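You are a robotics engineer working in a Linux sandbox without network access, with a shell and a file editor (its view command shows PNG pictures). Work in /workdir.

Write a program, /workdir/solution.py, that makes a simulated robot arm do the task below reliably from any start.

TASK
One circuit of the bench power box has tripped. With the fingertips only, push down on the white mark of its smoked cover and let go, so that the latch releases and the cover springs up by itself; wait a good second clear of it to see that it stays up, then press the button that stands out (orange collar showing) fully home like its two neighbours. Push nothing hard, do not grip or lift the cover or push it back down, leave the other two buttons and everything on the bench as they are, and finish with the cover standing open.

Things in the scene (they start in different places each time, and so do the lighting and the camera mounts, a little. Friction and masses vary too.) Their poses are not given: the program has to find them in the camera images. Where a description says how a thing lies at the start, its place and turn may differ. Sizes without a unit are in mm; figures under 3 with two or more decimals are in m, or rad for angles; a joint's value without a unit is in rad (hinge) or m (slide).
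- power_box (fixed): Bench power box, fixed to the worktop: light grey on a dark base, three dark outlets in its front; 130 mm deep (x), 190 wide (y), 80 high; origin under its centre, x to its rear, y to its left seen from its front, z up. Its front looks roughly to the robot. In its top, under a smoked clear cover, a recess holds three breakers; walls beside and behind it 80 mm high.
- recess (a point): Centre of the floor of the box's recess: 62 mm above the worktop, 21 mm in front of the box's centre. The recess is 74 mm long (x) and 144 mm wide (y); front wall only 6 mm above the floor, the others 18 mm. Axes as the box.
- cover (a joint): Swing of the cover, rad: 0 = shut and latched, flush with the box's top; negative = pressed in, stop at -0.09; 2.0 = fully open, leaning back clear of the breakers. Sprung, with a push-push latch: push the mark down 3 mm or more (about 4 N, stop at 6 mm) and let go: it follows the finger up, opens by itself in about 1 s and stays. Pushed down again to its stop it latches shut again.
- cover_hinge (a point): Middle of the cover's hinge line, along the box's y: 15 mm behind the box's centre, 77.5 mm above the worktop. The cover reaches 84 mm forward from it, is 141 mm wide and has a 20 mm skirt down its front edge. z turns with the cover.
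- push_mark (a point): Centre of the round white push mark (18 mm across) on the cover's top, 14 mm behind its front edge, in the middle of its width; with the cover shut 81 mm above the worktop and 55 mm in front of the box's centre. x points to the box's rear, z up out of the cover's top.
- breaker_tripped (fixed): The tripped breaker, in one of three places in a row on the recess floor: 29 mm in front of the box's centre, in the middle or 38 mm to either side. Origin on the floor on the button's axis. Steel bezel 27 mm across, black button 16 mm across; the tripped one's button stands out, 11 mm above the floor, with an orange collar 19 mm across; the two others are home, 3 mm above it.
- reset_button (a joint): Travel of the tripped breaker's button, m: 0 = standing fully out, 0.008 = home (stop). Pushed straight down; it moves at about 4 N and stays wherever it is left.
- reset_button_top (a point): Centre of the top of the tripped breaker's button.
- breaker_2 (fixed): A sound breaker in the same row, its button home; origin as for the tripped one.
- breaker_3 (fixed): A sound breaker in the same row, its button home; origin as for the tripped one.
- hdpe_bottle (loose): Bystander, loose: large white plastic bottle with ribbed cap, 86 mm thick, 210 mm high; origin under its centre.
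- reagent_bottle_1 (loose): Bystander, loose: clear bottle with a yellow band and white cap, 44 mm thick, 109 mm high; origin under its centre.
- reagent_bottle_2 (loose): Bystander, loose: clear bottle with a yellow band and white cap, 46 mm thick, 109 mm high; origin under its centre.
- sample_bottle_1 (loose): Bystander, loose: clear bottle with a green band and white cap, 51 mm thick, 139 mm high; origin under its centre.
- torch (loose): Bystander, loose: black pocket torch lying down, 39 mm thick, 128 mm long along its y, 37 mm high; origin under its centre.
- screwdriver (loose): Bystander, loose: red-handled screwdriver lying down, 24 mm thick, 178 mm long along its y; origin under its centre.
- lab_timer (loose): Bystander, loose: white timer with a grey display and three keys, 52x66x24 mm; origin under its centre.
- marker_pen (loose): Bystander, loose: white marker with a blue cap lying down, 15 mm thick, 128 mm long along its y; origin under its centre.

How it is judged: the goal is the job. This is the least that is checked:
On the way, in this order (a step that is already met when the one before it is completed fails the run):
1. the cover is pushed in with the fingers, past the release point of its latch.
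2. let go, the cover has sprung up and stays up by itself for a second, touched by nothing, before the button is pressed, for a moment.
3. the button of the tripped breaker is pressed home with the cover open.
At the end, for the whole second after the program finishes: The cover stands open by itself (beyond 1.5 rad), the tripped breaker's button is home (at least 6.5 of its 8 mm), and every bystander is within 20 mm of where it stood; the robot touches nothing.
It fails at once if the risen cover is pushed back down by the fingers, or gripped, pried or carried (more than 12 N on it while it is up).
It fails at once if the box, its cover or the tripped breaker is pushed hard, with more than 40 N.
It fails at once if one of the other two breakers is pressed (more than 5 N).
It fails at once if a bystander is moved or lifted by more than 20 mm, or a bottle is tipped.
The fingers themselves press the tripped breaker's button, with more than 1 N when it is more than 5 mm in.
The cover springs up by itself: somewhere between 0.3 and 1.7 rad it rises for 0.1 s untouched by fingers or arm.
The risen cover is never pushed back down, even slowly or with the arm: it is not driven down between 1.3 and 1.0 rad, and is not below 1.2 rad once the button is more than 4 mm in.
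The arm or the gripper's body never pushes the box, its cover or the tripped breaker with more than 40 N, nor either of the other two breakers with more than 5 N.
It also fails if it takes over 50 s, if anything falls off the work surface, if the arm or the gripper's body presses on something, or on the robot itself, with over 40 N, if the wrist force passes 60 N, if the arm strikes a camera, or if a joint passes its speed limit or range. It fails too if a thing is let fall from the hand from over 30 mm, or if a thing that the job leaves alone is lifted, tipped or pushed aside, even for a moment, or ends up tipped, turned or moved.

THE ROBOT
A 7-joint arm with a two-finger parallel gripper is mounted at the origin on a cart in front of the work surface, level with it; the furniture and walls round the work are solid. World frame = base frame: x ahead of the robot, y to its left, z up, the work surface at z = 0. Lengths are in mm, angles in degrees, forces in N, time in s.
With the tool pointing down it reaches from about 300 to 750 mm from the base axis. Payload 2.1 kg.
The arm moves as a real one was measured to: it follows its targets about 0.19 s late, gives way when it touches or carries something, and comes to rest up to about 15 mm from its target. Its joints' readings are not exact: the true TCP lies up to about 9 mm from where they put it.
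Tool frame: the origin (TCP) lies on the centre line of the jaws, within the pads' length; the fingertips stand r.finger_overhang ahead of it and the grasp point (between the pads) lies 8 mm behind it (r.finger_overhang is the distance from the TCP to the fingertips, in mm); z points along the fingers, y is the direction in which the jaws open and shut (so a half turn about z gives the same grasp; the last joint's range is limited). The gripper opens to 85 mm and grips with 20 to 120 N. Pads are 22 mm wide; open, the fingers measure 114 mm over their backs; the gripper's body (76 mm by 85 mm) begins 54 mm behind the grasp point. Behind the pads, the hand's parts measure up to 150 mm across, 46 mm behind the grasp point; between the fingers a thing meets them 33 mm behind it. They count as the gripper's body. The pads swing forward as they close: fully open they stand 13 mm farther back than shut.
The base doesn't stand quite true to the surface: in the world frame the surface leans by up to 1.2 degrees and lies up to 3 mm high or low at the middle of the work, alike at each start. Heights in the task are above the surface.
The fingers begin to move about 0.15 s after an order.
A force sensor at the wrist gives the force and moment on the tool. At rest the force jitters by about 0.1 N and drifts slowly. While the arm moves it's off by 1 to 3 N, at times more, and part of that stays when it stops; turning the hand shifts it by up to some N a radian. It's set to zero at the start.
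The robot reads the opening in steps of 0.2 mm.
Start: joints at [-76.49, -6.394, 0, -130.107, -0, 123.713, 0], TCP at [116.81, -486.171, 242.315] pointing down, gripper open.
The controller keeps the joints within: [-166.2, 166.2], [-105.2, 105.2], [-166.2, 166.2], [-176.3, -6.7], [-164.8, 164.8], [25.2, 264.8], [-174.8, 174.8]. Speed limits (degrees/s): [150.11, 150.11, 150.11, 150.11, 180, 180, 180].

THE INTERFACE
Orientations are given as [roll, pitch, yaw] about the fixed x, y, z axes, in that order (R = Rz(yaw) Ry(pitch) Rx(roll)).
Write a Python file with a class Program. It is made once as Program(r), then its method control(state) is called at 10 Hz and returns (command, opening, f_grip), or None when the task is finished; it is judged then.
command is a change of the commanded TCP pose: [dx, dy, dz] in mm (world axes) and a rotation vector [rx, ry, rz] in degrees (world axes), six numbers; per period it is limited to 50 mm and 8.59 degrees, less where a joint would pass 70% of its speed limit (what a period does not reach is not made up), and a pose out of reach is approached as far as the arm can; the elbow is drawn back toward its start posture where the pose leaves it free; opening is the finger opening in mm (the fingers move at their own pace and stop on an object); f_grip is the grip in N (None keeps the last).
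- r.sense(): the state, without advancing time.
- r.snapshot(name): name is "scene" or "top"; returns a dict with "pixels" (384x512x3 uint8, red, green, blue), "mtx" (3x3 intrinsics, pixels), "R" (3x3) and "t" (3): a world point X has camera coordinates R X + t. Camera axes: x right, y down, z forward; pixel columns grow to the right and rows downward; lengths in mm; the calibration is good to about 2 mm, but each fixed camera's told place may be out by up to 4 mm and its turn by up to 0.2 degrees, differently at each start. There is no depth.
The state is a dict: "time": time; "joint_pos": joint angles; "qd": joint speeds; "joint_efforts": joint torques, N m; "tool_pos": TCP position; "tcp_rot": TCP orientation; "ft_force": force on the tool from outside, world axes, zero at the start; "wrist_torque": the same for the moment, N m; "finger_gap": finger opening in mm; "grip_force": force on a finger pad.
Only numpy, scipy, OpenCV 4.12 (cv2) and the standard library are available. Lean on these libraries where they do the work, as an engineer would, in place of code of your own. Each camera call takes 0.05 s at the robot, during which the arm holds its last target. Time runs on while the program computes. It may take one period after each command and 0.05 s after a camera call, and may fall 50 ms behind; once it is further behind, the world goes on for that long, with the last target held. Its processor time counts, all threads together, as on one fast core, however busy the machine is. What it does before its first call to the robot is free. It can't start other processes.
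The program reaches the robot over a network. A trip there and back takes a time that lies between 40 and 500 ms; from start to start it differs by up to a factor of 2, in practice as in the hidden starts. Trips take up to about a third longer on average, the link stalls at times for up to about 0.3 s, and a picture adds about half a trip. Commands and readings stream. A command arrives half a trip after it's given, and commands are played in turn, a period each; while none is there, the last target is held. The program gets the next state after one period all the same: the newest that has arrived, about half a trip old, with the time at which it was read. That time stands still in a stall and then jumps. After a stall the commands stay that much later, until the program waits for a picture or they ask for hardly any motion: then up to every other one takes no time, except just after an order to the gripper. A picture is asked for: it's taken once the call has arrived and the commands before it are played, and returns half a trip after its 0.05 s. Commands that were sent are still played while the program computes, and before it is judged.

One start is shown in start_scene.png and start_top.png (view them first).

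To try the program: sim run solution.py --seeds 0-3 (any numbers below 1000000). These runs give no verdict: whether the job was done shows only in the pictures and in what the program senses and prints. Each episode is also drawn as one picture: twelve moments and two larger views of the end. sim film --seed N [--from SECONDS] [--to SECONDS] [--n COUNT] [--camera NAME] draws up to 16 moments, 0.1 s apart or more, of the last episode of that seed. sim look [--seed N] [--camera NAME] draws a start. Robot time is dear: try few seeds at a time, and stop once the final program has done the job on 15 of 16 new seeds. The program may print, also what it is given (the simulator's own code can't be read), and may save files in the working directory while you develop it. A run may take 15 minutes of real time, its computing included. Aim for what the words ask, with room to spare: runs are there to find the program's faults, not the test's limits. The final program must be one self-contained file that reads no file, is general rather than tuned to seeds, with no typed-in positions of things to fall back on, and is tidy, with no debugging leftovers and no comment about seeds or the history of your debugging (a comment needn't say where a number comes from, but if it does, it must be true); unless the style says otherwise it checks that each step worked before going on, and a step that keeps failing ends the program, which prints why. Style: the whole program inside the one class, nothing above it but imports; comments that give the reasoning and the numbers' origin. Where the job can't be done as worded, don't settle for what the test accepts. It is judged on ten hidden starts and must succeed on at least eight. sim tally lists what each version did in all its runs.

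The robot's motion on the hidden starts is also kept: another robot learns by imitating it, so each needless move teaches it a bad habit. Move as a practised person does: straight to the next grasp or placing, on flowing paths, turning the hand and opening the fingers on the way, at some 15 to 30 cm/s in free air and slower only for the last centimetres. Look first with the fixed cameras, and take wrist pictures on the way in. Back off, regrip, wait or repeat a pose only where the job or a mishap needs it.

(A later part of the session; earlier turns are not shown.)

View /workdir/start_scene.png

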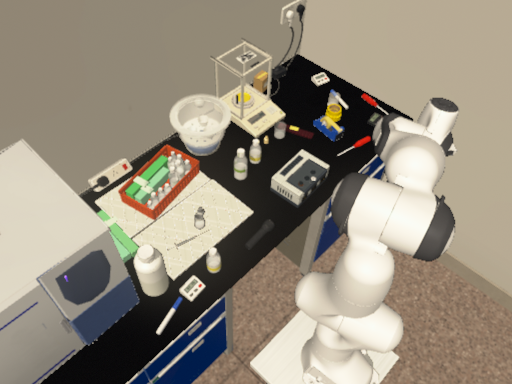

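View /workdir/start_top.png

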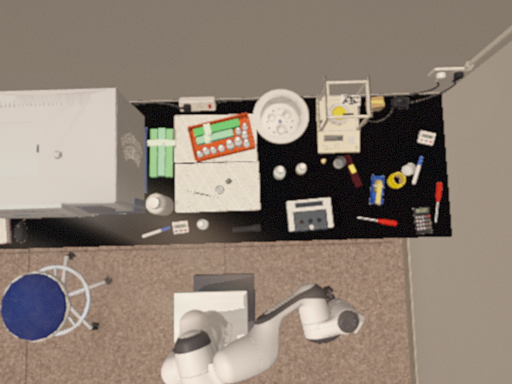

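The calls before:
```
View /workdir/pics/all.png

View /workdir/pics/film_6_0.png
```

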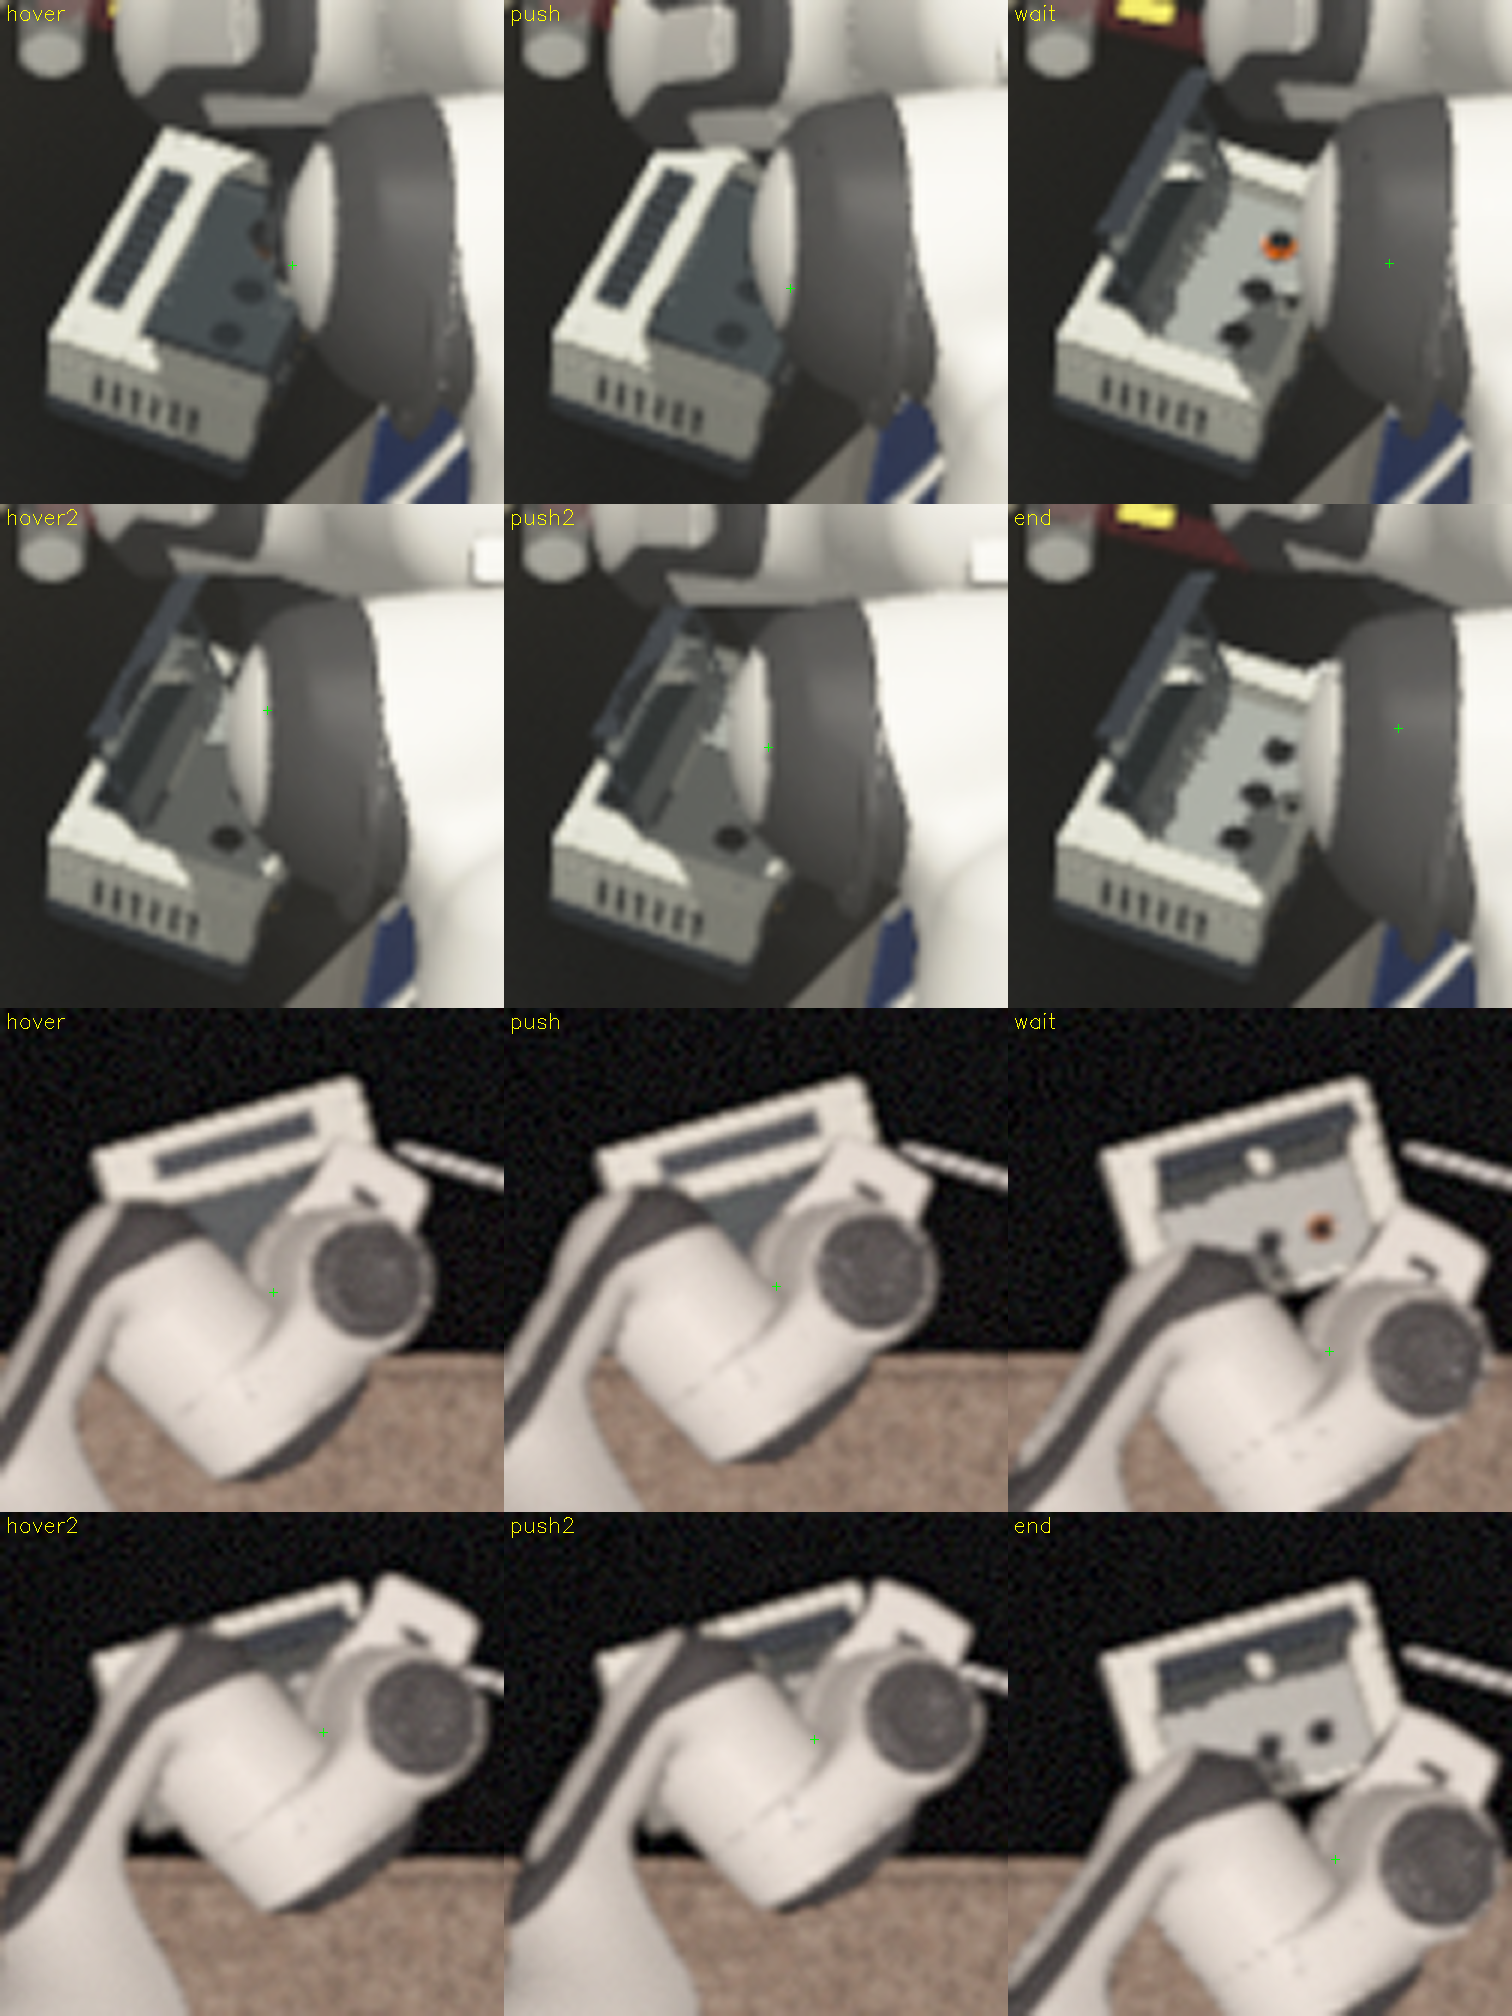

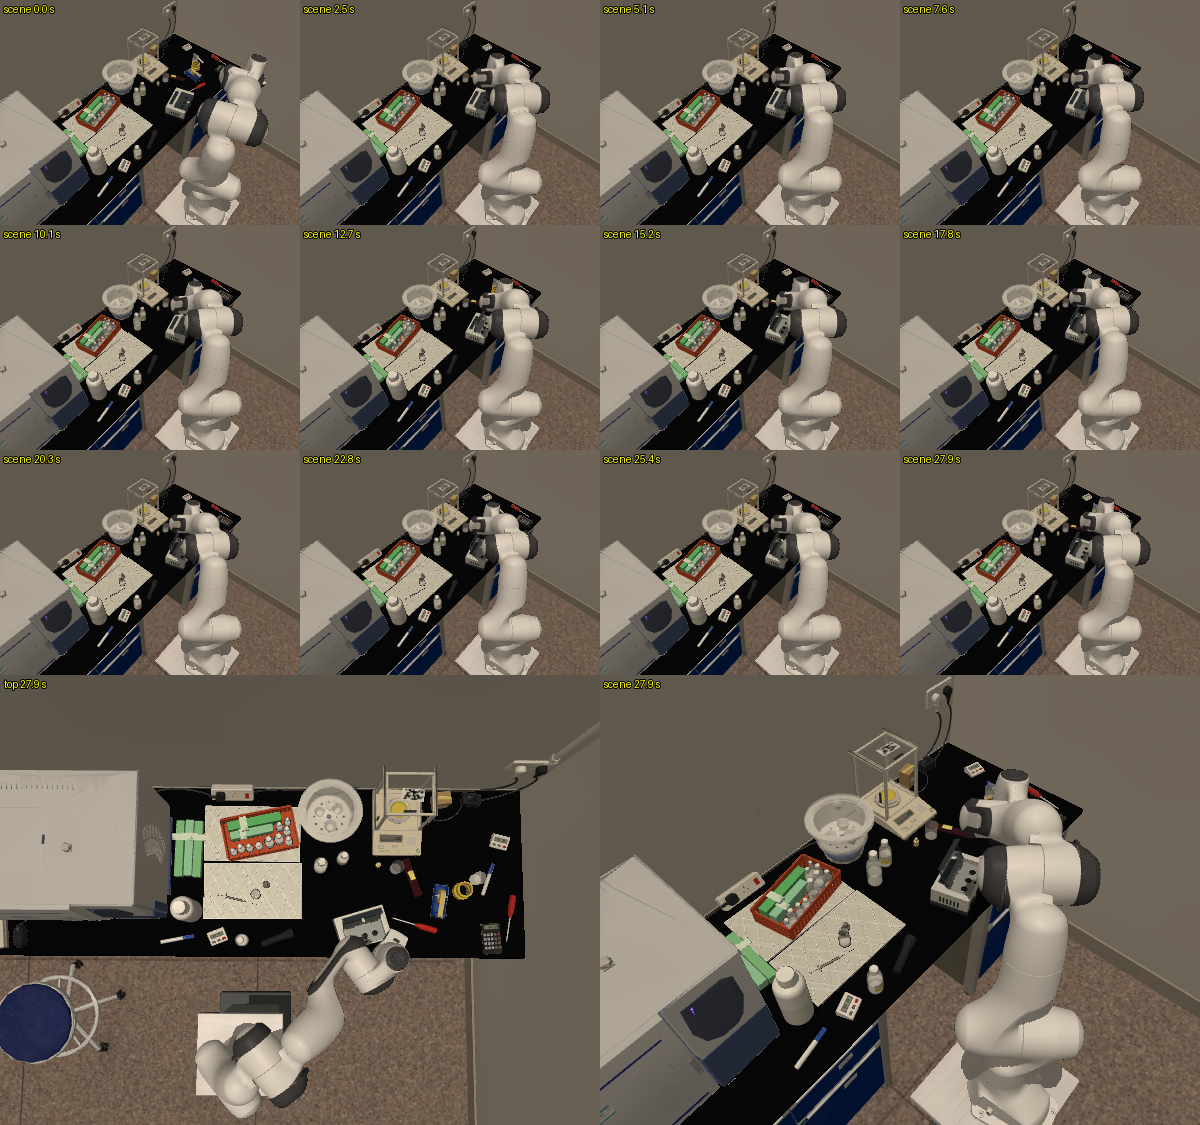

